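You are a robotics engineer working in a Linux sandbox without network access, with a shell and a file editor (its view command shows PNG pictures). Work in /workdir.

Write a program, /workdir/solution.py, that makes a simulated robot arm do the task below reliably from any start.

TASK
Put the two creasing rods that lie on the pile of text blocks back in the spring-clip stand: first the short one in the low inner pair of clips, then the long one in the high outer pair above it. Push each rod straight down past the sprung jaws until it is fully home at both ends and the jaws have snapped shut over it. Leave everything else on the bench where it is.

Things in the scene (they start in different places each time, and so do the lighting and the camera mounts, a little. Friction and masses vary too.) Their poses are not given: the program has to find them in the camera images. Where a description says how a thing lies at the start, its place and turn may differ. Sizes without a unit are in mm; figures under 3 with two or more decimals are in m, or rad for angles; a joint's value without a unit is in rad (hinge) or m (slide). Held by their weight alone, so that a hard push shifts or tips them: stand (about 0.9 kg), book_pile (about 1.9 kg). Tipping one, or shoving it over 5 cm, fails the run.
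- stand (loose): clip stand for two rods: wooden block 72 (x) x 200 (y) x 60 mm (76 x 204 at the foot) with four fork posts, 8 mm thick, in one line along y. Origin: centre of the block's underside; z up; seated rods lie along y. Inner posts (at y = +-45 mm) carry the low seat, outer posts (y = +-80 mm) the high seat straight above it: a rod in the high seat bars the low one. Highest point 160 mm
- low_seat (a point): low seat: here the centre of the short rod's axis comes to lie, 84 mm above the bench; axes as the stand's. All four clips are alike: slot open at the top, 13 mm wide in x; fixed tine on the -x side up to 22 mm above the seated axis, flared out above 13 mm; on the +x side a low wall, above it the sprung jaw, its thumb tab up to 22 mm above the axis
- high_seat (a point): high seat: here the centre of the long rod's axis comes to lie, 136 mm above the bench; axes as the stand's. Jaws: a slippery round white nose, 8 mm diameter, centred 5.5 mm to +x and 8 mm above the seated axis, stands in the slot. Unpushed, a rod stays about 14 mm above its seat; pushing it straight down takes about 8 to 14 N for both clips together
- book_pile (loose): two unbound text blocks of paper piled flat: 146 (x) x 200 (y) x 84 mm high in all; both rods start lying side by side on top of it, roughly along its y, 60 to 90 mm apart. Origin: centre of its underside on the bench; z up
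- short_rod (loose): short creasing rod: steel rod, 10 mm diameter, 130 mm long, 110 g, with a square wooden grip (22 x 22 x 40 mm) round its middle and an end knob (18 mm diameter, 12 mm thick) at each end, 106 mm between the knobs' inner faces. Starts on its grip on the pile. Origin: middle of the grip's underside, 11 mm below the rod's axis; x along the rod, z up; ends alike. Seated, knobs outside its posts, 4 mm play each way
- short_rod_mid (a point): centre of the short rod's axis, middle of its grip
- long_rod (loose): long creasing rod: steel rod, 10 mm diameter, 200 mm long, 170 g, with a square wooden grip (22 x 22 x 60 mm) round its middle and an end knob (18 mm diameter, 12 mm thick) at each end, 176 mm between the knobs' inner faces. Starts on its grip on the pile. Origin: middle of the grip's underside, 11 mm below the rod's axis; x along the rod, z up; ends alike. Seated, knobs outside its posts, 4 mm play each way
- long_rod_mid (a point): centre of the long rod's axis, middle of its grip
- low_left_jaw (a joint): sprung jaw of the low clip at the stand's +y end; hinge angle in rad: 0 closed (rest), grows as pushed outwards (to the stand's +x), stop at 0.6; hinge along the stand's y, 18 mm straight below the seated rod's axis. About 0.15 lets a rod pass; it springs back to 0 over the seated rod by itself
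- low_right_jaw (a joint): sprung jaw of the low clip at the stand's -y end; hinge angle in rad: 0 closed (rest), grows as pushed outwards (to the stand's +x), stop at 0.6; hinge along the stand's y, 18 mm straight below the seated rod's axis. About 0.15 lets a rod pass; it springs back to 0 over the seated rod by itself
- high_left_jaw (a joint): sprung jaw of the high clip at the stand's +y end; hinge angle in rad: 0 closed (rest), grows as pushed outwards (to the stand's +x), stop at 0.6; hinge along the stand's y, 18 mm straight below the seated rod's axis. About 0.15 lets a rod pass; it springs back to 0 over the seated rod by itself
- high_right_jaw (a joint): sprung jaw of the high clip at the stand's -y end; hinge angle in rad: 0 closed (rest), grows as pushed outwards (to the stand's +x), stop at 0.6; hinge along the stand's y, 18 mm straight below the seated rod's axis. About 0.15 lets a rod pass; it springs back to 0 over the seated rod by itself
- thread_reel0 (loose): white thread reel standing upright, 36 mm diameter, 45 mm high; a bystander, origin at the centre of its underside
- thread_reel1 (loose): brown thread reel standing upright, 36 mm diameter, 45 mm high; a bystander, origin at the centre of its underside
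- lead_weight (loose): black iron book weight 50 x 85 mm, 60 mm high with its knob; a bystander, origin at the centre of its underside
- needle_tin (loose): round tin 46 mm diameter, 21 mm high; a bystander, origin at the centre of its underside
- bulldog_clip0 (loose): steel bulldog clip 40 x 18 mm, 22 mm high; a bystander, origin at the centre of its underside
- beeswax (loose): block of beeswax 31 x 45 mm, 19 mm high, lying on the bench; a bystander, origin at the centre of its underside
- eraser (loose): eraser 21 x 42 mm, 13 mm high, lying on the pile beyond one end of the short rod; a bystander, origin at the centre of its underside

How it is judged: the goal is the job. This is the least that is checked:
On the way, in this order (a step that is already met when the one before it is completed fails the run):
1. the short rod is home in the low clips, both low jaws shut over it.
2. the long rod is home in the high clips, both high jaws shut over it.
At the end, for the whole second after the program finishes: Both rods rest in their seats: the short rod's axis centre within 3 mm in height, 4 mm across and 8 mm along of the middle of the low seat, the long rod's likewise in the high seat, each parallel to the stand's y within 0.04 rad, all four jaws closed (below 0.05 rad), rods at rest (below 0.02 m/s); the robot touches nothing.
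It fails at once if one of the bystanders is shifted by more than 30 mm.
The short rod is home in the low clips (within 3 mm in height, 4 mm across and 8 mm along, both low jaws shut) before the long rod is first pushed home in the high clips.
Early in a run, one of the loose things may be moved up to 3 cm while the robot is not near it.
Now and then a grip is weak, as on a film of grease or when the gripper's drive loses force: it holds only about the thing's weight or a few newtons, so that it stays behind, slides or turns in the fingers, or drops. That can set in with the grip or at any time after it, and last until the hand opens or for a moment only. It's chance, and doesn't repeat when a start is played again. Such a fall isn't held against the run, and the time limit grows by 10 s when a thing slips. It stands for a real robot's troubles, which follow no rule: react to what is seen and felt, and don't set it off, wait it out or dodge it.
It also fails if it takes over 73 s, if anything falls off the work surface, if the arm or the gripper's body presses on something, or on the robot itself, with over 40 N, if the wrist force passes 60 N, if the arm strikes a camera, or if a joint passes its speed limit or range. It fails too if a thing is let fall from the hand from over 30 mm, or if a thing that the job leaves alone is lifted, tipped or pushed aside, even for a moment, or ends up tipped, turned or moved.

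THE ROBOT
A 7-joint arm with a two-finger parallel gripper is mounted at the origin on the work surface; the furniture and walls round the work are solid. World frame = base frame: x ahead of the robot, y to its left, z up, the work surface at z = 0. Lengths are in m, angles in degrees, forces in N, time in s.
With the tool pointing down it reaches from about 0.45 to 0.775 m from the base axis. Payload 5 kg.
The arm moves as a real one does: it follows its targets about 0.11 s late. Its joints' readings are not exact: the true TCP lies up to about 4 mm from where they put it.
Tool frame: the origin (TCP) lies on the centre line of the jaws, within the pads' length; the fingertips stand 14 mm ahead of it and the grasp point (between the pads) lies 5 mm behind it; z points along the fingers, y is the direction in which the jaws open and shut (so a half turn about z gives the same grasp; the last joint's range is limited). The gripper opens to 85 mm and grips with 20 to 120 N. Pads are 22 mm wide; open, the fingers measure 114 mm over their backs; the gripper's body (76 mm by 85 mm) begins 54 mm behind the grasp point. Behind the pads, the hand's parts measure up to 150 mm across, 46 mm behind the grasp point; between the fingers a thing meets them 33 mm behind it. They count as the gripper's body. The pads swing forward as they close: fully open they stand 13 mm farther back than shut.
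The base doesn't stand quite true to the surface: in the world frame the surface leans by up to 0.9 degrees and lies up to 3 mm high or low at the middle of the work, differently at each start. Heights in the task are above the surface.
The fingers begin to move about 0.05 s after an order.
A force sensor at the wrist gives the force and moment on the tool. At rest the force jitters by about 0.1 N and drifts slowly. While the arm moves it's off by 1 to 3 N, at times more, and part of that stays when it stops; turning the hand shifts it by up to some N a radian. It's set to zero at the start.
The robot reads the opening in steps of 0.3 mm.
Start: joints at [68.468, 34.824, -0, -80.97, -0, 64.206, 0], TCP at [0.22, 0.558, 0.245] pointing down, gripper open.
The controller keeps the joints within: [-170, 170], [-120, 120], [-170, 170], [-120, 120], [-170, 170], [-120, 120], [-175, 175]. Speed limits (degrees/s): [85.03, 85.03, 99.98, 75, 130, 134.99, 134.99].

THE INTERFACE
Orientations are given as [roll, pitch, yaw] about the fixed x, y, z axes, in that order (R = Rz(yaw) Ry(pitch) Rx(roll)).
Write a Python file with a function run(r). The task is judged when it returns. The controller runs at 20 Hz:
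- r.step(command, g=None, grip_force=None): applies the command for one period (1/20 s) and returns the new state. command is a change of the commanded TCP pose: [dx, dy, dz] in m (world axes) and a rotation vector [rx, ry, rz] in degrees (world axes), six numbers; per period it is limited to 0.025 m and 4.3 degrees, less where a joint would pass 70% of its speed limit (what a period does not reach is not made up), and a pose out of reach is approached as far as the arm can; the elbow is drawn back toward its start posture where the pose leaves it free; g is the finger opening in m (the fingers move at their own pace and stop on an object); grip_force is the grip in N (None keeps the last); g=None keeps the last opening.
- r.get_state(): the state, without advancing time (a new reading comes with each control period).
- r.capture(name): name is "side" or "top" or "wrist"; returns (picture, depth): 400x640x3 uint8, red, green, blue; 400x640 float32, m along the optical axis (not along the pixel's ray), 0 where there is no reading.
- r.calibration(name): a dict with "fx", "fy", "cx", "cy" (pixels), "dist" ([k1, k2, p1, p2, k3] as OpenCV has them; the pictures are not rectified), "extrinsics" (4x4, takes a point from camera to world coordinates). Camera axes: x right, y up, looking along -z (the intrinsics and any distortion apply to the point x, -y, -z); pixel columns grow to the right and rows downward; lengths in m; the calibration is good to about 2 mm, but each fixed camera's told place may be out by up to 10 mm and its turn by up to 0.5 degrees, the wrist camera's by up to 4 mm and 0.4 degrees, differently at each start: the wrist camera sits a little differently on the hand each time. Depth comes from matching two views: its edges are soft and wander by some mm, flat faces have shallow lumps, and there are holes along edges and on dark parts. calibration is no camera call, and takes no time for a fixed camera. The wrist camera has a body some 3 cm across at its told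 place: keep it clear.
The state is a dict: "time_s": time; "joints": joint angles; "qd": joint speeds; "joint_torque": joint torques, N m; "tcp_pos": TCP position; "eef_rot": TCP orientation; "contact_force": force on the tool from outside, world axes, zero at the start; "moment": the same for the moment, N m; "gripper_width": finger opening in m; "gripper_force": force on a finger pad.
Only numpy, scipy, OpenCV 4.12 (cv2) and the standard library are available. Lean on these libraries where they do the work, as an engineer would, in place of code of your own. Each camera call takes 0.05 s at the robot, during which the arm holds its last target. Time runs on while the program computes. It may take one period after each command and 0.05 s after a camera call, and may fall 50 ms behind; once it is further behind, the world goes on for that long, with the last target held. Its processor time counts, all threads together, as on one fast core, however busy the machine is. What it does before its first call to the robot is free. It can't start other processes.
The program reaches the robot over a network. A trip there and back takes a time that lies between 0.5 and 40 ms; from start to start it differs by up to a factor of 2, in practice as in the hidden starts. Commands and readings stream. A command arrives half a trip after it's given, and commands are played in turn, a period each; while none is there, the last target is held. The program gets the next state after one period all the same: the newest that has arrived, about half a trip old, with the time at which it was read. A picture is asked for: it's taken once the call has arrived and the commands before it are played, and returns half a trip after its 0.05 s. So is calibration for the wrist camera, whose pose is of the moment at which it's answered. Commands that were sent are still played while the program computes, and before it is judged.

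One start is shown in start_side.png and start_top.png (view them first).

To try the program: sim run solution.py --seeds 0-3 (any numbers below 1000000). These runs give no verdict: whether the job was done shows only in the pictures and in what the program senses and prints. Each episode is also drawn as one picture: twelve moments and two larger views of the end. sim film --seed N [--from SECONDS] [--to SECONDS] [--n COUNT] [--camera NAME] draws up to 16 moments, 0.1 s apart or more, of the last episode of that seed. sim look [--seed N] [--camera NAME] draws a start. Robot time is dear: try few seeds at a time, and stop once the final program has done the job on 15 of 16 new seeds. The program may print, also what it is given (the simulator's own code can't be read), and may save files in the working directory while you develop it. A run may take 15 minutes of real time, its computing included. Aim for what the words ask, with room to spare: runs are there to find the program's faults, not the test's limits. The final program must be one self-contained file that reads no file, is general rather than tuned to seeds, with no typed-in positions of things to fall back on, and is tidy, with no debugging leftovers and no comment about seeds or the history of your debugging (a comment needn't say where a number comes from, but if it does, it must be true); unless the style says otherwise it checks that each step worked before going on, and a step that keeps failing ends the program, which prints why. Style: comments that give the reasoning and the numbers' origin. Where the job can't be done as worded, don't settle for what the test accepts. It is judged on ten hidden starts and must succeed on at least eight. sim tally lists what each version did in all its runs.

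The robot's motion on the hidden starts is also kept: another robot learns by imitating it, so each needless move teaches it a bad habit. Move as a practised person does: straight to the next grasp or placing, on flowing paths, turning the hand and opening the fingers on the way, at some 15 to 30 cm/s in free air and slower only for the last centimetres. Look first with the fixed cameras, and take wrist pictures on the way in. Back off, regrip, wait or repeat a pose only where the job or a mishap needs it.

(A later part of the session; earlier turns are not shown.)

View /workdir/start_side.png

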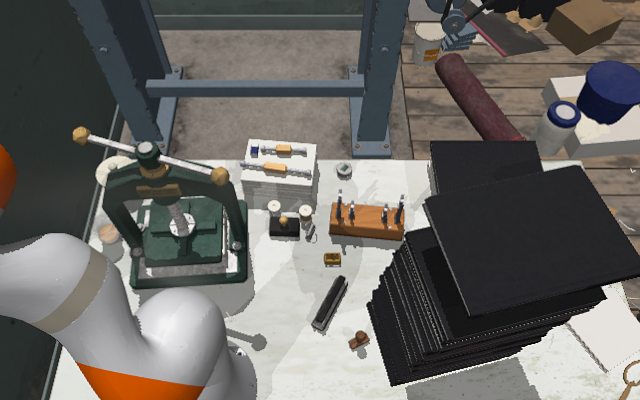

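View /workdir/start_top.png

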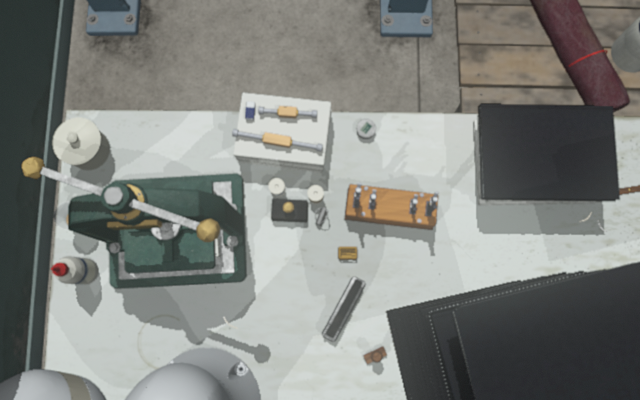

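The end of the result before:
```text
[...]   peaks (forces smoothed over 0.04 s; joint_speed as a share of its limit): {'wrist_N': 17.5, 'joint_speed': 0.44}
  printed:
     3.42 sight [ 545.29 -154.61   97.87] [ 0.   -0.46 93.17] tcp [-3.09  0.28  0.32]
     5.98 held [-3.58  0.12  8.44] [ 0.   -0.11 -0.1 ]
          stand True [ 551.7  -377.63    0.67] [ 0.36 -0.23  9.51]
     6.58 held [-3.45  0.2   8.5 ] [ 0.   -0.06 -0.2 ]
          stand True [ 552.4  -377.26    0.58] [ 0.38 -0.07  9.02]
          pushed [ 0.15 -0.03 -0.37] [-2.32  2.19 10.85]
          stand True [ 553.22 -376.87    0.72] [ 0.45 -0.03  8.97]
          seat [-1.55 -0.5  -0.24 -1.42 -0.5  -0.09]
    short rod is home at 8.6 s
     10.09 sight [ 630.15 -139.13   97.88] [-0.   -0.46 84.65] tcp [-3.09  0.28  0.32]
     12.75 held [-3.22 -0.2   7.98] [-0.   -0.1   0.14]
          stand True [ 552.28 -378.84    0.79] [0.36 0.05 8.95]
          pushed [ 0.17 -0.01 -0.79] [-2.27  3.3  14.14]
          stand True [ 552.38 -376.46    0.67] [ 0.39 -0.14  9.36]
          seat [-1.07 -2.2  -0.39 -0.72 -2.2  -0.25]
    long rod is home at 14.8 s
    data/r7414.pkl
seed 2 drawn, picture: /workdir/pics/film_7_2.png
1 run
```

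```bash
cd /workdir; cat > show.py <<'E'
from solution import *
import pickle,sys
np.set_printoptions(precision=1,suppress=True,linewidth=160)
L=pickle.load(open(f'data/r{sys.argv[1]}.pkl','rb'))
ims=[(255*(v['raw'][0][...,::-1]/255)**.7).astype(np.uint8) for v in L['views']]
for i,v in zip(ims,L['views']): cv2.putText(i,f"{v['t']:.1f} {v['phase']}",(5,20),0,.7,(0,0,255),2)
while len(ims)%3: ims.append(ims[0]*0)
cv2.imwrite('pics/v.png',np.vstack([np.hstack(ims[i:i+3]) for i in range(0,len(ims),3)]))
if len(sys.argv)>2:
    prev=None; S=L['views'][-1]['stand']
    for c,s,ph,g in L['steps']:
        if prev is not None and float(sys.argv[2])<=s['time_s']<=float(sys.argv[3]):
            print(f"{s['time_s']:.2f} {ph[:6]:6s}",to_local(S,c)*1000,to_local(S,s['tcp_pos'])*1000,'v%4.0f'%(1000*np.linalg.norm(s['tcp_pos']-prev['tcp_pos'])/max(1e-3,s['time_s']-prev['time_s'])),s['contact_force']@S[:3,:3],(s['moment']@S[:3,:3]*10),'%.1f %.0f'%(s['gripper_width']*1000,s['gripper_force']))
        prev=s
E
python3 show.py 7414 3 17
```

View /workdir/pics/v.png

View /workdir/pics/film_7_2.png

```text
3.02 sight  [ 95.1 324.5 228.9] [105.5 350.8 237.8] v 303 [-0.6 -0.3  0.2] [-0.1 -0.3 -0.1] 45.9 0
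3.08 sight  [ 89.2 311.3 224.1] [100.4 337.2 233.2] v 304 [-1.   0.2 -0.1] [-0.1 -0.3 -0.1] 45.9 0
3.12 sight  [ 82.9 298.4 219.2] [ 94.8 323.8 228.6] v 304 [-0.7 -0.1  0.2] [-0.1 -0.3 -0. ] 45.9 0
3.17 sight  [ 76.3 285.7 214.1] [ 89.  310.7 223.8] v 304 [-0.7 -0.6  0.3] [-0.1 -0.2 -0. ] 45.9 0
3.23 sight  [ 69.3 273.2 208.8] [ 82.6 297.7 218.8] v 305 [-0.6 -1.  -0.2] [-0.2 -0.2 -0.1] 45.9 0
3.27 sight  [ 62.1 261.3 203.6] [ 76.1 285.1 213.7] v 303 [-0.8  0.2 -1.1] [-0.2 -0.2 -0. ] 45.9 0
3.33 sight  [ 55.2 250.5 198.6] [ 69.  272.8 208.5] v 302 [-0.8 -1.2 -0.1] [-0.4 -0.1 -0.1] 45.9 0
3.38 sight  [ 49.  241.3 194.3] [ 62.1 261.1 203.5] v 290 [-2.2 -1.   0.9] [-0.6  0.1 -0.1] 45.9 0
3.48 pick_u [ 43.5 233.9 190.6] [ 51.  244.2 195.8] v 216 [-2.4 -0.3 -0.4] [-0.6  0.3 -0.1] 45.9 0
3.52 pick_u [ 37.6 228.  187.2] [ 47.6 239.4 193.3] v 128 [0.7 1.7 1.1] [ 0.4 -0.8 -0. ] 45.9 0
3.58 pick_u [ 32.  223.7 183.4] [ 42.9 233.7 190.2] v 160 [0.1 0.4 0.9] [-0.2 -0.3 -0.1] 45.9 0
3.62 pick_u [ 28.6 221.3 178.7] [ 37.4 228.4 186.8] v 167 [-2.2 -1.7  0.6] [-0.7  0.3 -0.1] 45.9 0
3.67 pick_u [ 27.8 220.6 172.6] [ 32.8 224.3 182.8] v 148 [-3.4 -2.2  1.4] [-1.   0.8 -0.1] 45.9 0
3.73 pick_u [ 27.8 220.5 165. ] [ 29.8 221.8 177.8] v 126 [-3.1 -1.3  1.6] [-0.9  0.8 -0. ] 45.9 0
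3.77 pick_u [ 27.8 220.4 156.1] [ 28.6 220.8 171.5] v 128 [-2.5  0.7  1.6] [-0.5  0.4 -0. ] 45.9 0
3.83 pick_u [ 27.8 220.4 146.3] [ 28.2 220.4 163.9] v 153 [-1.4  0.5  1.5] [-0.2  0.1 -0. ] 45.9 0
3.88 pick_u [ 27.8 220.3 136.3] [ 28.1 220.3 155.1] v 176 [-1.4  1.1  1.6] [-0.2 -0.1 -0. ] 45.9 0
3.92 pick_u [ 27.8 220.2 127. ] [ 28.  220.2 145.6] v 189 [-0.8  1.1  0.7] [-0.2 -0.1 -0. ] 45.9 0
3.98 pick_u [ 27.8 220.2 118.8] [ 28.  220.3 136. ] v 192 [-0.9  1.  -0.5] [-0.2 -0.1  0. ] 45.9 0
4.03 pick_u [ 27.8 220.1 112.4] [ 27.9 220.2 127.1] v 180 [-0.5  0.1 -1.6] [-0.2 -0.   0. ] 45.9 0
4.08 pick_u [ 27.8 220.1 107.8] [ 27.9 220.2 119.3] v 155 [-0.3 -0.1 -2. ] [-0.2  0.  -0. ] 45.9 0
4.12 pick_u [ 27.8 220.1 105.1] [ 27.8 220.2 113.1] v 124 [-1.8  0.3 -1.2] [-0.1 -0.  -0. ] 45.9 0
4.17 pick_u [ 27.8 220.1 103.8] [ 27.8 220.2 108.6] v  90 [-2.3  0.8 -1.4] [-0.2 -0.   0. ] 45.9 0
4.22 pick_u [ 27.8 220.1 103.5] [ 27.7 220.2 105.8] v  57 [-1.2  0.6 -1.2] [-0.1 -0.  -0. ] 45.9 0
4.28 pick_u [ 27.8 220.1 103.5] [ 27.7 220.2 104.3] v  29 [-0.9  0.5 -0.6] [-0.2  0.  -0. ] 45.9 0
4.33 pick_u [ 27.8 220.1 103.5] [ 27.8 220.1 103.7] v  12 [-0.9  0.3 -0.3] [-0.2 -0.  -0. ] 45.9 0
4.38 pick_u [ 27.8 220.1 103.5] [ 27.8 220.1 103.6] v   4 [-1.1  0.5 -0.2] [-0.2 -0.  -0. ] 40.2 0
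4.42 pick_u [ 27.8 220.1 103.5] [ 27.9 220.1 103.5] v   1 [-1.1  0.4  0.1] [-0.1  0.  -0. ] 32.7 0
4.47 pick_u [ 27.8 220.1 103.5] [ 27.9 220.1 103.5] v   1 [-1.   0.5  0. ] [-0.2 -0.1 -0.1] 25.3 0
4.53 pick_u [ 27.8 220.1 103.5] [ 27.9 220.  103.8] v   5 [-4.3  2.6 14. ] [4.5 6.4 0.1] 20.1 78
4.58 pick_u [ 27.8 220.1 103.5] [ 27.9 220.1 103.8] v   1 [-3.5  1.8 10.6] [2.5 5.2 0.1] 20.1 78
4.62 carry_ [ 27.8 220.1 103.8] [ 27.9 220.  103.8] v   1 [-3.3  1.5  9.4] [2.2 4.9 0.1] 20.1 78
4.67 carry_ [ 27.8 220.1 105.9] [ 27.9 220.1 103.9] v   2 [-0.8  0.3 -0.3] [-0.2 -0.4  0. ] 20.1 78
4.72 carry_ [ 27.8 220.1 111.2] [ 27.8 220.2 104.7] v  17 [-0.8  0.3 -2.6] [-0.2 -0.  -0. ] 20.1 78
4.78 carry_ [ 27.8 220.2 120.2] [ 27.7 220.2 107.5] v  57 [-0.5  0.3 -4.1] [-0.2 -0.  -0. ] 20.1 78
4.83 carry_ [ 27.8 220.3 132.5] [ 27.6 220.3 113.3] v 116 [-0.8  1.1 -4.4] [-0.2  0.  -0.1] 20.1 78
4.88 carry_ [ 27.8 220.4 146.9] [ 27.6 220.3 122.4] v 181 [-0.6  0.1 -3.4] [-0.2 -0.  -0. ] 20.1 78
4.92 carry_ [ 27.8 220.4 161.8] [ 27.7 220.4 134.3] v 239 [-2.   0.2 -3.2] [-0.2 -0.  -0. ] 20.1 78
4.97 carry_ [ 27.6 219.7 175.2] [ 27.9 220.4 148. ] v 274 [-1.8  0.3 -2.6] [-0.1 -0.1 -0. ] 20.1 78
5.03 carry_ [ 27.3 217.5 185.7] [ 28.  220.1 162. ] v 279 [-1.3  1.1 -0.3] [ 0.4 -0.2 -0.1] 20.1 78
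5.08 carry_ [ 26.5 213.2 192.5] [ 27.9 219.  174.5] v 251 [-0.5  1.9  0.6] [ 0.7 -0.3 -0. ] 20.1 78
5.12 carry_ [ 25.4 206.3 195.9] [ 27.5 216.3 184.3] v 204 [-0.8  1.4  1.7] [ 1.  -0.3 -0.1] 20.1 78
5.17 carry_ [ 23.9 196.9 196.8] [ 26.8 211.6 191. ] v 163 [-0.9  2.3  1.3] [ 1.2 -0.3 -0. ] 20.1 78
5.22 carry_ [ 21.9 185.2 196.9] [ 25.6 204.6 194.6] v 160 [-0.5  2.7  0.3] [ 1.2 -0.3 -0.1] 20.1 78
5.28 carry_ [ 19.7 171.7 197. ] [ 24.  195.2 196.2] v 193 [-0.2  2.6  0.2] [ 1.  -0.3 -0.1] 20.1 78
5.33 carry_ [ 17.3 157.2 197.1] [ 22.1 183.7 196.7] v 233 [-0.2  2.4 -1.4] [ 0.8 -0.2 -0. ] 20.1 78
5.38 carry_ [ 14.9 142.4 197.1] [ 19.9 170.5 196.9] v 268 [-1.2  2.3 -1.7] [ 0.4 -0.2 -0. ] 20.1 78
5.42 carry_ [ 12.5 127.6 197.2] [ 17.5 156.3 197.1] v 288 [-1.4  1.8 -0.8] [ 0.1 -0.1 -0.1] 20.1 78
5.47 carry_ [ 10.  112.8 197.3] [ 15.1 141.6 197.2] v 298 [-1.2  0.1 -1.3] [-0.1 -0.1 -0. ] 20.1 78
5.53 carry_ [  7.6  98.  197.4] [ 12.7 126.9 197.3] v 298 [-2.8  0.7 -0.7] [-0.1 -0.1 -0. ] 20.1 78
5.58 carry_ [  5.1  83.2 197.5] [ 10.3 112.1 197.3] v 299 [-1.8  1.9 -0.5] [-0.1 -0.  -0. ] 20.1 78
5.62 carry_ [  2.7  68.4 197.6] [  7.8  97.3 197.4] v 301 [-1.3  0.9 -0.5] [-0.1 -0.  -0. ] 20.1 78
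5.67 carry_ [  0.3  53.6 197.7] [  5.4  82.5 197.5] v 300 [-0.5  0.  -1.7] [-0.1 -0.  -0. ] 20.1 78
5.72 carry_ [ -2.1  39.1 197.8] [  3.   67.7 197.7] v 299 [-0.5 -0.3 -0.1] [-0.2 -0.  -0.1] 20.1 78
5.78 carry_ [ -4.3  25.8 197.9] [  0.5  53.  197.7] v 299 [-1.1 -0.7  0.1] [-0.4  0.  -0. ] 20.1 78
5.83 carry_ [ -6.2  14.2 197.9] [ -1.8  38.9 197.8] v 285 [-1.1 -0.4 -1.3] [-0.8  0.  -0. ] 20.1 78
5.88 carry_ [ -7.7   5.1 198. ] [ -4.   26.  197.9] v 263 [-1.1 -2.9 -0.7] [-1.1  0.1 -0. ] 20.1 78
5.92 carry_ [ -8.8  -1.6 198. ] [ -6.   14.8 197.9] v 227 [-2.2 -2.7 -0.6] [-1.4  0.1 -0. ] 20.1 78
6.03 update [ -9.1  -5.4 197.9] [ -8.7   0.4 197.9] v 135 [-2.2 -0.3 -0.3] [-0.8  0.3  0. ] 20.1 78
6.08 update [ -7.4  -5.8 196.9] [ -8.8  -2.4 197.8] v  55 [-2.3 -0.2 -0.5] [-0.4  0.2 -0.1] 20.1 78
6.13 update [ -4.4  -3.8 194.4] [ -8.3  -4.5 197.4] v  43 [-2.3 -1.4 -0.1] [-1.2  0.6 -0. ] 20.1 78
6.18 update [ -2.3  -2.2 189.9] [ -6.6  -4.8 196.1] v  44 [-1.7 -0.3  0.6] [-0.8  0.3 -0.1] 20.1 78
6.23 update [ -1.9  -1.9 183.3] [ -4.4  -3.7 193.3] v  76 [-0.6  0.4  0.8] [ 0.  -0.4 -0. ] 20.1 78
6.28 update [ -1.9  -1.9 175. ] [ -2.8  -2.7 188.6] v 101 [-0.5  0.5  0.7] [ 0.3 -0.5 -0.1] 20.1 78
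6.33 update [ -1.9  -2.  165.4] [ -2.1  -2.2 182. ] v 134 [-0.7  1.2  0.3] [ 0.1 -0.2 -0.1] 20.1 78
6.38 update [ -1.9  -2.1 155.4] [ -1.8  -2.2 173.8] v 163 [-1.3  0.8 -0.7] [-0.1 -0.  -0. ] 20.1 78
6.43 update [ -1.9  -2.1 145.9] [ -1.7  -2.1 164.5] v 186 [-0.6  0.4 -1.1] [-0.1 -0.  -0.1] 20.1 78
6.48 update [ -1.9  -2.2 137.7] [ -1.8  -2.2 155. ] v 190 [-0.5  1.1 -0.8] [-0.2  0.1 -0. ] 20.1 78
6.53 update [ -1.8  -2.2 131.2] [ -1.8  -2.1 146. ] v 182 [ 0.3 -0.4 -2.2] [-0.2 -0.  -0. ] 20.1 78
6.63 push_h [ -1.8  -2.2 126.8] [ -2.   -2.  133.3] v 126 [-2.   0.3 -2.4] [ 0.1  0.2 -0. ] 20.1 78
6.68 push_h [ -1.5  -2.2 124.4] [ -1.9  -2.1 130.1] v  64 [-1.3  0.5 -1.6] [-0.2  0.   0. ] 20.1 78
6.73 push_h [ -1.   -2.  123.4] [ -1.7  -2.2 127.1] v  61 [-0.5  0.4 -2.2] [-0.2  0.1 -0. ] 20.1 78
6.78 push_h [ -0.7  -2.  123.3] [ -1.5  -2.  124.9] v  45 [-0.8  0.4 -2.2] [-0.2  0.1  0. ] 20.1 78
6.83 push_h [ -0.7  -1.9 123.3] [ -1.1  -2.  123.8] v  22 [-0.7  0.4 -1.4] [-0.1 -0.  -0. ] 20.1 78
6.88 push_h [ -0.7  -1.9 123.3] [ -0.8  -1.9 123.4] v  10 [-0.8  0.3 -0.8] [-0.1 -0.2 -0.1] 20.1 78
6.93 push_h [ -0.7  -1.9 123.3] [ -0.7  -1.9 123.3] v   4 [-1.   0.3 -0.7] [-0.2 -0.  -0. ] 20.1 78
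6.98 push_h [ -0.7  -1.9 123.3] [ -0.7  -1.9 123.2] v   1 [-1.   0.3 -0.9] [-0.2 -0.  -0.1] 20.1 78
7.03 push_h [ -0.7  -1.9 123.3] [ -0.7  -1.9 123.2] v   1 [-1.1  0.4 -0.9] [-0.1 -0.  -0. ] 20.1 78
7.08 push_h [ -0.7  -1.9 121.8] [ -0.7  -1.9 123.2] v   1 [-1.2  0.6 -0.2] [-0.1  0.  -0. ] 20.1 78
7.13 push_h [ -0.7  -1.9 120.3] [ -0.6  -2.  122.7] v  10 [-0.8  0.3 -0.2] [-0.2 -0.  -0.1] 20.1 78
7.18 push_h [ -0.7  -1.9 118.8] [ -0.6  -2.  121.6] v  22 [-1.   0.3 -0.5] [-0.1  0.   0. ] 20.1 78
7.23 push_h [ -0.7  -1.9 117.3] [ -0.6  -1.9 120.1] v  29 [-1.2  0.4 -0.5] [-0.1  0.  -0. ] 20.1 78
7.28 push_h [ -0.7  -1.9 115.8] [ -0.7  -1.9 118.6] v  31 [-1.4  0.2 -0.4] [-0.1 -0.  -0. ] 20.1 78
7.33 push_h [ -0.7  -1.9 114.3] [ -0.7  -1.9 117.2] v  29 [-1.3  0.6 -1.1] [-0.1 -0.  -0. ] 20.1 78
7.38 push_h [ -0.7  -1.9 112.8] [ -0.6  -1.9 115.7] v  30 [-1.3  0.5 -0.9] [-0.1 -0.  -0.1] 20.1 78
7.43 push_h [ -0.7  -1.9 111.3] [ -0.6  -1.9 114.2] v  29 [-1.2  0.1 -0.7] [-0.1  0.  -0. ] 20.1 78
7.48 push_h [ -0.7  -1.9 109.8] [ -0.6  -1.9 112.6] v  31 [-1.   0.3 -0.9] [-0.1 -0.   0. ] 20.1 78
7.53 push_h [ -0.7  -1.9 108.3] [ -0.6  -1.9 111.2] v  29 [-1.   0.3 -0.7] [-0.1 -0.1 -0.1] 20.1 78
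7.58 push_h [ -0.7  -1.9 106.8] [ -0.6  -1.9 109.7] v  30 [-1.   0.2 -0.5] [-0.2 -0.1 -0.1] 20.1 78
7.63 push_h [ -0.6  -1.9 105.3] [ -0.7  -2.  108.2] v  30 [-1.   0.2 -0.9] [-0.2 -0.1 -0. ] 20.1 78
7.68 push_h [ -0.6  -1.9 103.8] [ -0.6  -2.  106.7] v  30 [-2.6  0.1  1.7] [1.1 3.4 0.7] 20.1 79
7.73 push_h [ -0.6  -1.9 102.3] [ -0.8  -2.  105.3] v  28 [-4.9  0.5  7.2] [0.9 7.1 2. ] 20.1 79
7.78 push_h [ -0.6  -1.9 100.8] [ -0.7  -2.1 104. ] v  27 [-5.1  0.5  7.7] [-0.4  7.3  1.7] 20.1 79
7.83 push_h [-0.6 -1.9 99.3] [ -0.7  -2.1 102.5] v  29 [-4.8 -0.3  6.3] [-0.8  6.8  1.8] 20.1 79
7.88 push_h [-0.6 -1.9 97.8] [ -0.7  -2.1 101. ] v  31 [-4.4 -0.2  4.9] [-0.9  6.2  1.8] 20.1 79
7.93 push_h [-0.6 -1.9 96.3] [-0.7 -2.1 99.4] v  32 [-3.7  0.   3.1] [-0.9  4.8  1.4] 20.1 79
7.98 push_h [-0.6 -1.9 94.8] [-0.7 -2.  97.8] v  32 [-3.   0.4  1.4] [-0.8  3.5  1.3] 20.1 79
8.03 push_h [-0.6 -1.9 94.3] [-0.7 -2.  96.3] v  29 [-2.   0.2 -1.3] [-1.1  1.6  1.1] 20.1 78
8.08 push_h [-0.6 -1.9 93.8] [-0.6 -1.9 95.1] v  25 [ 0.3  0.8 -1. ] [-0.2 -3.   0.8] 20.1 79
8.13 push_h [-0.6 -1.9 93.3] [-0.6 -1.9 94.3] v  15 [-0.2  0.5 -0.6] [-0.2 -1.9  0.3] 20.1 79
8.18 push_h [-0.6 -1.9 92.8] [-0.5 -1.9 93.8] v  11 [-0.3  0.1 -0.5] [-0.2 -1.8  0.3] 20.1 79
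8.23 push_h [-0.6 -1.9 92.3] [-0.5 -1.9 93.3] v  11 [-0.3  0.4 -0.5] [-0.2 -1.8  0.4] 20.1 79
8.28 push_h [-0.6 -1.9 91.8] [-0.5 -1.9 92.8] v  10 [-0.4  0.4 -0.6] [-0.2 -1.8  0.4] 20.1 79
8.33 push_h [-0.6 -1.9 91.3] [-0.5 -1.9 92.2] v  11 [-0.2  0.4 -0.6] [-0.2 -2.1  0.3] 20.1 79
8.38 push_h [-0.6 -1.9 90.8] [-0.5 -2.  91.9] v   7 [-2.3  2.2 10.8] [4.1 2.4 0.3] 20.1 80
8.43 let_go [-0.6 -1.9 90.8] [-0.4 -2.  91.7] v   4 [-4.1  4.1 19.2] [8.2 6.6 0.2] 20.1 81
8.48 let_go [-0.6 -1.9 90.8] [-0.4 -2.  91.3] v   9 [-1.   0.2 -0.3] [-0.   0.1 -0.1] 26.1 0
8.53 let_go [-0.6 -1.9 90.8] [-0.5 -2.  90.9] v   7 [-1.1  0.5  0.1] [-0.1  0.   0. ] 33.3 0
8.58 let_go [-0.6 -1.9 90.8] [-0.6 -1.9 90.8] v   2 [-1.1  0.3 -0. ] [-0.2  0.  -0. ] 40.8 0
8.69 sight  [-0.6 -1.9 91. ] [-0.5 -1.9 90.8] v   1 [-1.2  0.3 -0.1] [-0.1  0.   0. ] 45.9 0
8.74 sight  [-0.6 -1.9 92.6] [-0.6 -1.9 90.9] v   3 [-0.9  0.3 -0.7] [-0.1 -0.  -0. ] 45.9 0
8.79 sight  [-0.6 -1.9 96.7] [-0.6 -1.9 91.7] v  15 [-1.   0.2 -1.1] [-0.1 -0.  -0. ] 45.9 0
8.84 sight  [ -0.6  -1.8 103.9] [-0.7 -1.8 93.8] v  43 [-1.7  0.  -1.8] [-0.2 -0.  -0.1] 45.9 0
8.89 sight  [ -0.6  -1.8 114.3] [-0.8 -1.7 98.4] v  92 [-1.3  0.4 -2.5] [-0.1 -0.1 -0. ] 45.9 0
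8.94 sight  [ -0.7  -1.7 127.3] [ -0.8  -1.6 105.8] v 149 [-1.6  0.5 -2.9] [-0.1  0.  -0.1] 45.9 0
8.99 sight  [ -0.7  -1.6 141.9] [ -0.8  -1.6 116.2] v 207 [-2.4  0.2 -1.7] [-0.1  0.  -0.1] 45.9 0
9.04 sight  [ -0.6  -1.4 156.8] [ -0.7  -1.6 128.8] v 253 [-1.4  0.1 -0.9] [-0.1 -0.1 -0. ] 45.9 0
9.09 sight  [ -0.3  -0.6 170.5] [ -0.6  -1.6 142.9] v 281 [-1.7 -0.6 -0.4] [-0.2 -0.  -0. ] 45.9 0
9.14 sight  [  0.9   1.5 181.9] [ -0.3  -1.2 157.1] v 284 [-0.7 -1.4  0.7] [-0.5  0.1 -0. ] 45.9 0
9.19 sight  [  3.    5.5 190.3] [  0.3  -0.2 170.2] v 262 [-0.8 -0.5  0.9] [-0.8  0.3 -0. ] 45.9 0
9.24 sight  [  6.3  11.8 195.4] [  1.6   2.2 181.1] v 225 [-1.6 -0.8  2.1] [-1.   0.4 -0. ] 45.9 0
9.29 sight  [ 10.9  20.2 197.7] [  3.9   6.5 189.1] v 188 [-1.7 -1.6  2.7] [-1.1  0.5 -0. ] 45.9 0
9.34 sight  [ 16.6  30.7 198.2] [  7.3  13.  194.1] v 177 [-1.6 -1.2  2.9] [-1.2  0.5  0. ] 45.9 0
9.39 sight  [ 23.1  42.8 198.2] [ 11.9  21.4 196.8] v 200 [-2.  -1.8  2.1] [-1.1  0.4  0. ] 45.9 0
9.44 sight  [ 30.2  55.8 198.1] [ 17.6  31.9 197.8] v 239 [-0.6 -0.9  0.9] [-0.7  0.4  0. ] 45.9 0
9.49 sight  [ 37.3  69.  198. ] [ 24.   43.8 198.1] v 270 [-1.1 -0.8 -0.3] [-0.5  0.2 -0. ] 45.9 0
9.54 sight  [ 44.4  82.2 198. ] [ 30.8  56.5 198.1] v 289 [-0.4 -0.5 -1.1] [-0.3  0.  -0. ] 45.9 0
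9.59 sight  [ 51.6  95.3 197.9] [ 37.9  69.6 198. ] v 297 [-1.4 -1.  -0.6] [-0.2  0.  -0. ] 45.9 0
9.64 sight  [ 58.7 108.5 197.8] [ 45.   82.7 198. ] v 298 [-0.5 -1.6 -0.3] [-0.1 -0.  -0. ] 45.9 0
9.69 sight  [ 65.9 121.7 197.7] [ 52.2  95.9 197.9] v 300 [-0.2 -0.7 -0.3] [-0.1 -0.  -0. ] 45.9 0
9.74 sight  [ 73.  134.9 197.6] [ 59.3 109.1 197.8] v 300 [-0.3 -0.3 -0.7] [-0.1 -0.   0. ] 45.9 0
9.79 sight  [ 80.2 148.1 197.6] [ 66.5 122.3 197.7] v 300 [-1.6 -0.6 -0.3] [-0.1 -0.1 -0. ] 45.9 0
9.84 sight  [ 87.3 161.3 197.5] [ 73.6 135.4 197.7] v 300 [-1.1  0.2 -0.3] [-0.1 -0.   0. ] 45.9 0
9.89 sight  [ 94.4 174.4 197.3] [ 80.7 148.7 197.6] v 300 [-0.9  0.2 -0.4] [-0.1 -0.1 -0. ] 45.9 0
9.94 sight  [101.2 186.9 196.2] [ 87.9 161.8 197.4] v 299 [-1.5 -0.5 -0.4] [ 0.1 -0.1 -0.1] 45.9 0
9.99 sight  [107.2 198.  193.7] [ 94.9 174.6 197. ] v 293 [-1.5  1.9  2. ] [ 0.3 -0.3 -0.1] 45.9 0
10.04 sight  [112.2 207.2 190.5] [101.5 186.8 195.6] v 277 [-0.4  2.3  1.8] [ 0.6 -0.4  0. ] 45.9 0
10.14 pick_u [115.6 214.2 187.5] [110.7 204.3 191.4] v 203 [-0.4  2.1 -0.3] [ 0.8 -0.4 -0. ] 45.9 0
10.19 pick_u [116.4 218.9 185.2] [113.1 209.  189.7] v 110 [-1.3 -0.5  0.4] [-0.4 -0.3 -0. ] 45.9 0
10.24 pick_u [115.  221.4 182.7] [115.  214.1 187.4] v 119 [-0.3  0.8  0.5] [ 0.5 -0.9  0. ] 45.9 0
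10.29 pick_u [113.8 222.5 178.8] [115.4 218.3 184.9] v  98 [0.1 1.3 0.2] [ 0.7 -0.6 -0. ] 45.9 0
10.34 pick_u [113.5 222.7 173. ] [114.9 220.8 181.9] v  80 [-1.   1.5  1.3] [ 0.5 -0.  -0. ] 45.9 0
10.39 pick_u [113.6 222.6 165.5] [114.3 222.  177.7] v  88 [-1.8  1.1  1.5] [0.1 0.2 0. ] 45.9 0
10.44 pick_u [113.6 222.6 156.6] [113.9 222.3 171.9] v 117 [-1.5  0.7  1.5] [ 0.   0.1 -0.1] 45.9 0
10.49 pick_u [113.6 222.5 146.8] [113.9 222.4 164.4] v 149 [-1.4  0.8  1.2] [-0.1 -0.   0. ] 45.9 0
10.54 pick_u [113.6 222.4 136.9] [113.8 222.4 155.6] v 176 [-1.   0.9  0.3] [-0.1 -0.  -0. ] 45.9 0
10.59 pick_u [113.6 222.4 127.5] [113.8 222.4 146.2] v 189 [-1.3  0.6 -0. ] [-0.2  0.  -0. ] 45.9 0
10.64 pick_u [113.6 222.3 119.3] [113.7 222.4 136.6] v 192 [-0.5  0.6 -1.5] [-0.2 -0.  -0. ] 45.9 0
10.69 pick_u [113.6 222.3 112.8] [113.7 222.3 127.6] v 180 [-0.1  1.6 -1. ] [-0.2 -0.  -0. ] 45.9 0
10.74 pick_u [113.6 222.2 108.1] [113.6 222.3 119.7] v 157 [-0.6  0.6 -1.4] [-0.2 -0.  -0. ] 45.9 0
10.79 pick_u [113.6 222.2 105.3] [113.5 222.3 113.4] v 126 [-1.2  0.2 -1.6] [-0.1 -0.1  0. ] 45.9 0
10.84 pick_u [113.6 222.2 103.9] [113.5 222.3 108.9] v  91 [-1.4  0.  -1.6] [-0.2 -0.  -0. ] 45.9 0
10.89 pick_u [113.6 222.2 103.6] [113.5 222.3 105.9] v  58 [-1.4  0.6 -0.6] [-0.2 -0.  -0. ] 45.9 0
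10.94 pick_u [113.6 222.2 103.6] [113.5 222.3 104.4] v  30 [-1.2  0.4 -0.6] [-0.2  0.   0. ] 45.9 0
10.99 pick_u [113.6 222.2 103.6] [113.5 222.2 103.8] v  12 [-0.9  0.4 -0.3] [-0.2 -0.  -0. ] 45.9 0
11.04 pick_u [113.6 222.2 103.6] [113.6 222.2 103.7] v   4 [-1.   0.5 -0.1] [-0.2 -0.  -0. ] 40.2 0
11.09 pick_u [113.6 222.2 103.6] [113.6 222.2 103.6] v   2 [-1.1  0.5 -0.1] [-0.2 -0.1 -0. ] 32.7 0
11.14 pick_u [113.6 222.2 103.6] [113.6 222.2 103.6] v   2 [-1.   0.4 -0.1] [-0.1  0.  -0. ] 25.3 0
11.19 pick_u [113.6 222.2 103.6] [113.7 222.2 103.8] v   5 [ 0.1 -0.1  7.4] [0.3 1.  0.1] 20.1 78
11.24 pick_u [113.6 222.2 103.6] [113.8 222.1 103.9] v   2 [-2.8  1.   8. ] [1.2 3.4 0.2] 20.1 79
11.29 carry_ [113.6 222.2 103.9] [113.8 222.2 103.9] v   1 [-2.6  1.   7.1] [1.1 3.  0.2] 20.1 79
11.34 carry_ [113.6 222.2 106. ] [113.7 222.2 104. ] v   3 [-0.5  0.1 -1.8] [-0.6 -1.   0. ] 20.1 78
11.39 carry_ [113.6 222.3 111.2] [113.5 222.3 104.7] v  15 [-1.4  0.1 -4.3] [-0.2  0.  -0. ] 20.1 78
11.44 carry_ [113.6 222.3 120.1] [113.4 222.4 107.4] v  55 [-0.9  0.4 -4.9] [-0.2 -0.   0. ] 20.1 78
11.49 carry_ [113.6 222.4 132.3] [113.3 222.5 113.1] v 113 [-1.4  0.3 -5.8] [-0.2  0.  -0. ] 20.1 78
11.54 carry_ [113.6 222.5 146.7] [113.3 222.5 122.1] v 179 [-0.8 -0.2 -4.8] [-0.2 -0.1 -0. ] 20.1 78
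11.59 carry_ [113.5 222.5 161.5] [113.4 222.5 134. ] v 238 [-0.4  0.6 -4.5] [-0.2 -0.1 -0. ] 20.1 78
11.64 carry_ [113.2 222.  175.1] [113.5 222.5 147.7] v 275 [-1.2  0.7 -3.1] [ 0.  -0.2  0. ] 20.1 78
11.69 carry_ [112.2 220.1 185.8] [113.5 222.3 161.7] v 279 [-1.   1.6 -1.6] [ 0.3 -0.3 -0. ] 20.1 78
11.74 carry_ [110.2 216.2 192.8] [113.1 221.3 174.4] v 255 [-0.1  2.6  1.2] [ 0.8 -0.6 -0. ] 20.1 78
11.79 carry_ [107.1 210.1 196.4] [112.  219.  184.5] v 207 [-0.5  2.3  1.8] [ 1.1 -0.7 -0.1] 20.1 78
11.84 carry_ [102.9 201.7 197.5] [110.  215.  191.3] v 165 [0.2 1.8 1.1] [ 1.2 -0.8 -0.1] 20.1 78
11.89 carry_ [ 97.6 191.2 197.6] [106.8 208.7 195.1] v 160 [-0.1  2.1  0.2] [ 1.4 -0.8 -0. ] 20.1 78
11.94 carry_ [ 91.5 179.1 197.7] [102.4 200.2 196.8] v 192 [ 0.5  2.2 -0.3] [ 1.2 -0.7 -0. ] 20.1 78
11.99 carry_ [ 84.8 166.  197.7] [ 97.1 189.9 197.3] v 233 [-0.7  1.9 -0.9] [ 0.8 -0.5 -0. ] 20.1 78
12.04 carry_ [ 78.1 152.6 197.8] [ 91.1 177.9 197.5] v 268 [-0.7  1.8 -2.1] [ 0.5 -0.3 -0.1] 20.1 78
12.09 carry_ [ 71.3 139.2 197.9] [ 84.6 165.  197.7] v 289 [-1.4  1.6 -2.2] [ 0.1 -0.2 -0. ] 20.1 78
12.14 carry_ [ 64.5 125.8 198. ] [ 77.9 151.8 197.8] v 296 [-0.7  0.9 -3.2] [-0.1 -0.1 -0.1] 20.1 78
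12.19 carry_ [ 57.8 112.4 198.1] [ 71.1 138.4 197.8] v 300 [-0.1 -0.5 -1.7] [-0.2 -0.1 -0. ] 20.1 78
12.24 carry_ [ 51.   99.  198.1] [ 64.4 125.1 197.9] v 299 [ 0.  -0.6 -3.1] [-0.2 -0.1 -0. ] 20.1 78
12.29 carry_ [ 44.3  85.6 198.2] [ 57.6 111.7 198. ] v 299 [-1.1 -0.4 -1.9] [-0.2  0.  -0. ] 20.1 78
12.34 carry_ [ 37.5  72.2 198.3] [ 50.9  98.3 198.1] v 300 [-0.9  0.5 -1.7] [-0.2 -0.  -0. ] 20.1 78
12.39 carry_ [ 30.7  58.9 198.4] [ 44.1  84.9 198.2] v 300 [-0.9  0.9 -1.8] [-0.2 -0.1 -0.1] 20.1 78
12.44 carry_ [ 24.   45.6 198.5] [ 37.4  71.6 198.2] v 299 [-0.4  0.1 -1.6] [-0.2  0.  -0. ] 20.1 78
12.49 carry_ [ 17.7  33.1 198.5] [ 30.7  58.2 198.3] v 298 [-1.  -1.4 -2.3] [-0.4  0.  -0.1] 20.1 78
12.54 carry_ [ 12.2  22.1 198.6] [ 24.1  45.3 198.4] v 291 [-1.4 -1.  -2.8] [-0.8  0.2 -0.1] 20.1 78
12.59 carry_ [  7.6  13.1 198.6] [ 17.9  33.2 198.4] v 271 [-2.1 -1.8 -2.8] [-1.2  0.5 -0. ] 20.1 78
12.64 carry_ [  4.2   6.4 198.7] [ 12.5  22.5 198.5] v 239 [-2.4 -1.6 -1.1] [-1.5  0.6 -0. ] 20.1 78
12.69 carry_ [  2.    1.9 198.7] [  8.   13.7 198.6] v 197 [-2.2 -2.2 -1.4] [-1.7  0.7 -0. ] 20.1 78
12.80 push_h [  0.7  -0.6 198.6] [  2.5   3.2 198.5] v 109 [-1.5 -0.2 -1.8] [-0.9  0.4 -0.1] 20.1 78
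12.85 push_h [ -0.1  -1.9 197.1] [  1.6   1.3 198.5] v  43 [-0.9  1.1 -1.2] [-0.1 -0.1  0. ] 20.1 78
12.90 push_h [ -0.8  -2.6 193.5] [  0.8  -0.4 197.9] v  40 [-1.6  0.2 -0.8] [-0.5  0.1 -0.1] 20.1 78
12.95 push_h [ -1.1  -3.1 188.1] [ -0.1  -1.8 195.9] v  50 [-1.2 -0.6 -0.1] [-0.5  0.1 -0. ] 20.1 78
13.00 push_h [ -1.2  -3.2 182.3] [ -0.6  -2.6 192.3] v  75 [-1.4 -0.1 -1. ] [-0.3  0.  -0.1] 20.1 78
13.05 push_h [ -1.2  -3.2 177.8] [ -0.9  -2.9 187.4] v  99 [-1.   0.5 -1.8] [-0.3  0.  -0.1] 20.1 78
13.10 push_h [ -1.2  -3.2 175.5] [ -1.1  -3.1 182.3] v 101 [-0.6  0.6 -3.3] [-0.2  0.   0. ] 20.1 78
13.15 push_h [ -1.2  -3.2 175. ] [ -1.2  -3.1 178.4] v  78 [-0.7  0.2 -3.5] [-0.  -0.  -0.1] 20.1 78
13.20 push_h [ -1.2  -3.2 175. ] [ -1.3  -3.1 176.1] v  46 [-1.   0.2 -3.5] [-0.2 -0.1 -0.1] 20.1 78
13.25 push_h [ -1.2  -3.2 173.5] [ -1.3  -3.1 175.2] v  19 [-1.2  0.8 -1.9] [-0.1 -0.  -0. ] 20.1 78
13.30 push_h [ -1.2  -3.2 172. ] [ -1.2  -3.1 174.4] v  16 [-1.3  0.8 -1.5] [-0.2 -0.1 -0. ] 20.1 78
13.35 push_h [ -1.2  -3.2 170.5] [ -1.2  -3.2 173.2] v  24 [-1.1  0.4 -2.3] [-0.2 -0.1 -0.1] 20.1 78
13.40 push_h [ -1.2  -3.2 169. ] [ -1.2  -3.2 171.8] v  28 [-1.   0.2 -2.1] [-0.1 -0.1 -0. ] 20.1 78
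13.45 push_h [ -1.2  -3.2 167.5] [ -1.2  -3.2 170.3] v  30 [-1.4  0.3 -2.1] [-0.1 -0.  -0. ] 20.1 78
13.50 push_h [ -1.2  -3.2 166. ] [ -1.2  -3.2 168.8] v  31 [-1.   0.3 -2.1] [-0.2 -0.1 -0. ] 20.1 78
13.55 push_h [ -1.2  -3.2 164.5] [ -1.2  -3.2 167.3] v  30 [-1.3  0.5 -2.2] [-0.1 -0.1 -0. ] 20.1 78
13.60 push_h [ -1.2  -3.2 163. ] [ -1.2  -3.2 165.8] v  31 [-1.5  0.  -2.2] [-0.1 -0.1 -0. ] 20.1 78
13.65 push_h [ -1.2  -3.2 161.5] [ -1.2  -3.2 164.3] v  29 [-1.   0.2 -1.8] [-0.2 -0.  -0. ] 20.1 78
13.70 push_h [ -1.2  -3.2 160. ] [ -1.2  -3.2 162.8] v  30 [-1.1  0.1 -2.2] [-0.1 -0.1 -0.1] 20.1 78
13.75 push_h [ -1.2  -3.2 158.5] [ -1.2  -3.2 161.3] v  31 [-1.   0.2 -2.4] [-0.1 -0.1 -0.1] 20.1 78
13.80 push_h [ -1.2  -3.2 157. ] [ -1.3  -3.2 159.8] v  30 [-1.2  0.1 -2.1] [-0.2 -0.1 -0. ] 20.1 78
13.85 push_h [ -1.2  -3.2 155.5] [ -1.2  -3.2 158.3] v  29 [-0.2  0.  -1.7] [ 0.5 -2.1 -0.9] 20.1 78
13.90 push_h [ -1.2  -3.2 154. ] [ -1.1  -3.2 156.9] v  29 [-1.4  0.7  3.9] [ 0.6  1.4 -1.9] 20.1 79
13.95 push_h [ -1.2  -3.2 152.5] [ -1.   -3.3 155.6] v  25 [-1.8  0.7  7.9] [ 1.2  1.5 -2.1] 20.1 80
14.00 push_h [ -1.2  -3.2 151. ] [ -1.1  -3.4 154.2] v  29 [-2.2  0.2  6.2] [ 0.6  1.6 -2. ] 20.1 80
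14.05 push_h [ -1.2  -3.2 149.5] [ -1.1  -3.4 152.7] v  31 [-1.4  0.4  4.8] [ 0.4  0.8 -2. ] 20.1 79
14.10 push_h [ -1.2  -3.2 148. ] [ -1.1  -3.3 151.1] v  31 [-0.7  0.1  2.9] [ 0.3 -0.  -2. ] 20.1 79
14.15 push_h [ -1.2  -3.2 146.5] [ -1.1  -3.3 149.6] v  30 [-0.3  0.2  1.1] [ 0.3 -1.  -2. ] 20.1 79
14.20 push_h [ -1.2  -3.2 146. ] [ -1.1  -3.2 148. ] v  32 [-0.1  0.  -1.6] [-0.2 -2.4 -1.6] 20.1 79
14.25 push_h [ -1.2  -3.2 145.5] [ -1.1  -3.2 146.7] v  25 [ 0.5  0.6 -3.3] [ 0.2 -3.9 -0.8] 20.1 78
14.30 push_h [ -1.2  -3.2 145. ] [ -1.1  -3.2 146. ] v  14 [ 1.4  0.6 -1.9] [ 0.1 -4.6 -0.6] 20.1 78
14.35 push_h [ -1.2  -3.2 144.5] [ -1.   -3.2 145.5] v  11 [ 0.7  0.4 -1.8] [ 0.1 -4.1 -0.6] 20.1 78
14.40 push_h [ -1.2  -3.2 144. ] [ -1.1  -3.2 144.9] v  11 [ 0.9  0.2 -1.9] [ 0.  -4.  -0.6] 20.1 78
14.45 push_h [ -1.2  -3.2 143.5] [ -1.   -3.2 144.4] v  10 [ 0.8  0.4 -1.6] [-0.  -4.1 -0.6] 20.1 78
14.50 push_h [ -1.2  -3.2 143. ] [ -1.   -3.2 144. ] v   9 [ 0.8  0.3 -1.7] [ 0.  -4.1 -0.6] 20.1 78
14.55 push_h [ -1.2  -3.2 142.5] [ -1.1  -3.2 143.4] v  11 [0.1 0.8 3.7] [ 1.4 -3.  -0.7] 20.1 79
14.60 push_h [ -1.2  -3.2 142. ] [ -1.   -3.2 143.2] v   5 [-2.3  3.3 14.1] [ 6.7  2.5 -0.8] 20.1 80
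14.65 let_go [ -1.2  -3.2 142. ] [ -1.   -3.2 143.1] v   3 [-4.1  5.1 22.4] [10.6  6.6 -0.7] 20.1 81
14.70 let_go [ -1.2  -3.2 142. ] [ -1.   -3.3 142.5] v  11 [-1.2  0.6 -0.1] [-0.   0.  -0.1] 26.1 0
14.75 let_go [ -1.2  -3.2 142. ] [ -1.1  -3.3 142.1] v   9 [-1.   0.3 -0. ] [-0.1 -0.  -0. ] 33.3 0
14.80 let_go [ -1.2  -3.2 142. ] [ -1.1  -3.2 142. ] v   3 [-1.2  0.4 -0. ] [-0.1 -0.1 -0.1] 40.8 0
14.90 update [ -1.2  -3.2 142.5] [ -1.1  -3.2 142. ] v   0 [-1.1  0.4 -0.1] [-0.2 -0.  -0. ] 45.9 0
14.95 update [ -1.2  -3.2 146.1] [ -1.2  -3.2 142.3] v   5 [-1.3  0.2 -1.2] [-0.2 -0.1 -0. ] 45.9 0
15.00 update [ -1.2  -3.1 154.5] [ -1.2  -3.1 143.9] v  33 [-1.5  0.3 -2.7] [-0.2 -0.1  0. ] 45.9 0
15.05 update [ -1.2  -3.1 167.2] [ -1.4  -3.  148.5] v  91 [-1.4  0.2 -3.5] [-0.1 -0.1 -0.1] 45.9 0
15.10 update [ -1.2  -3.  182. ] [ -1.4  -2.9 157. ] v 172 [-2.5  1.7 -2.8] [-0.1 -0.  -0.1] 45.9 0
15.15 update [ -1.2  -2.9 195.7] [ -1.4  -2.9 169. ] v 239 [-0.8  0.9 -0.9] [-0.1 -0.  -0. ] 45.9 0
15.20 update [ -1.3  -2.8 205.6] [ -1.2  -3.  182.5] v 269 [-0.   1.8  0.8] [-0.1 -0.1  0. ] 45.9 0
15.25 update [ -1.3  -2.8 210.7] [ -1.1  -3.1 194.8] v 247 [-2.6  1.4  2.6] [-0.2 -0.1 -0.1] 45.9 0
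15.30 update [ -1.3  -2.8 212. ] [ -0.9  -3.1 203.9] v 181 [-1.5  0.6  4.1] [-0.2 -0.1 -0.1] 45.9 0
15.35 update [ -1.3  -2.8 212. ] [ -0.9  -3.1 209. ] v 103 [-1.4  0.7  3.1] [-0.1 -0.  -0. ] 45.9 0
15.40 update [ -1.3  -2.8 212. ] [ -1.   -3.  211.1] v  42 [-1.1  0.4  1.4] [-0.2 -0.  -0. ] 45.9 0
15.45 update [ -1.3  -2.8 212. ] [ -1.1  -2.9 211.8] v  14 [-1.   0.3  0.6] [-0.1 -0.  -0.1] 45.9 0
15.50 update [ -1.3  -2.8 212. ] [ -1.1  -2.8 211.9] v   4 [-1.2  0.5  0.2] [-0.1 -0.  -0.1] 45.9 0
```

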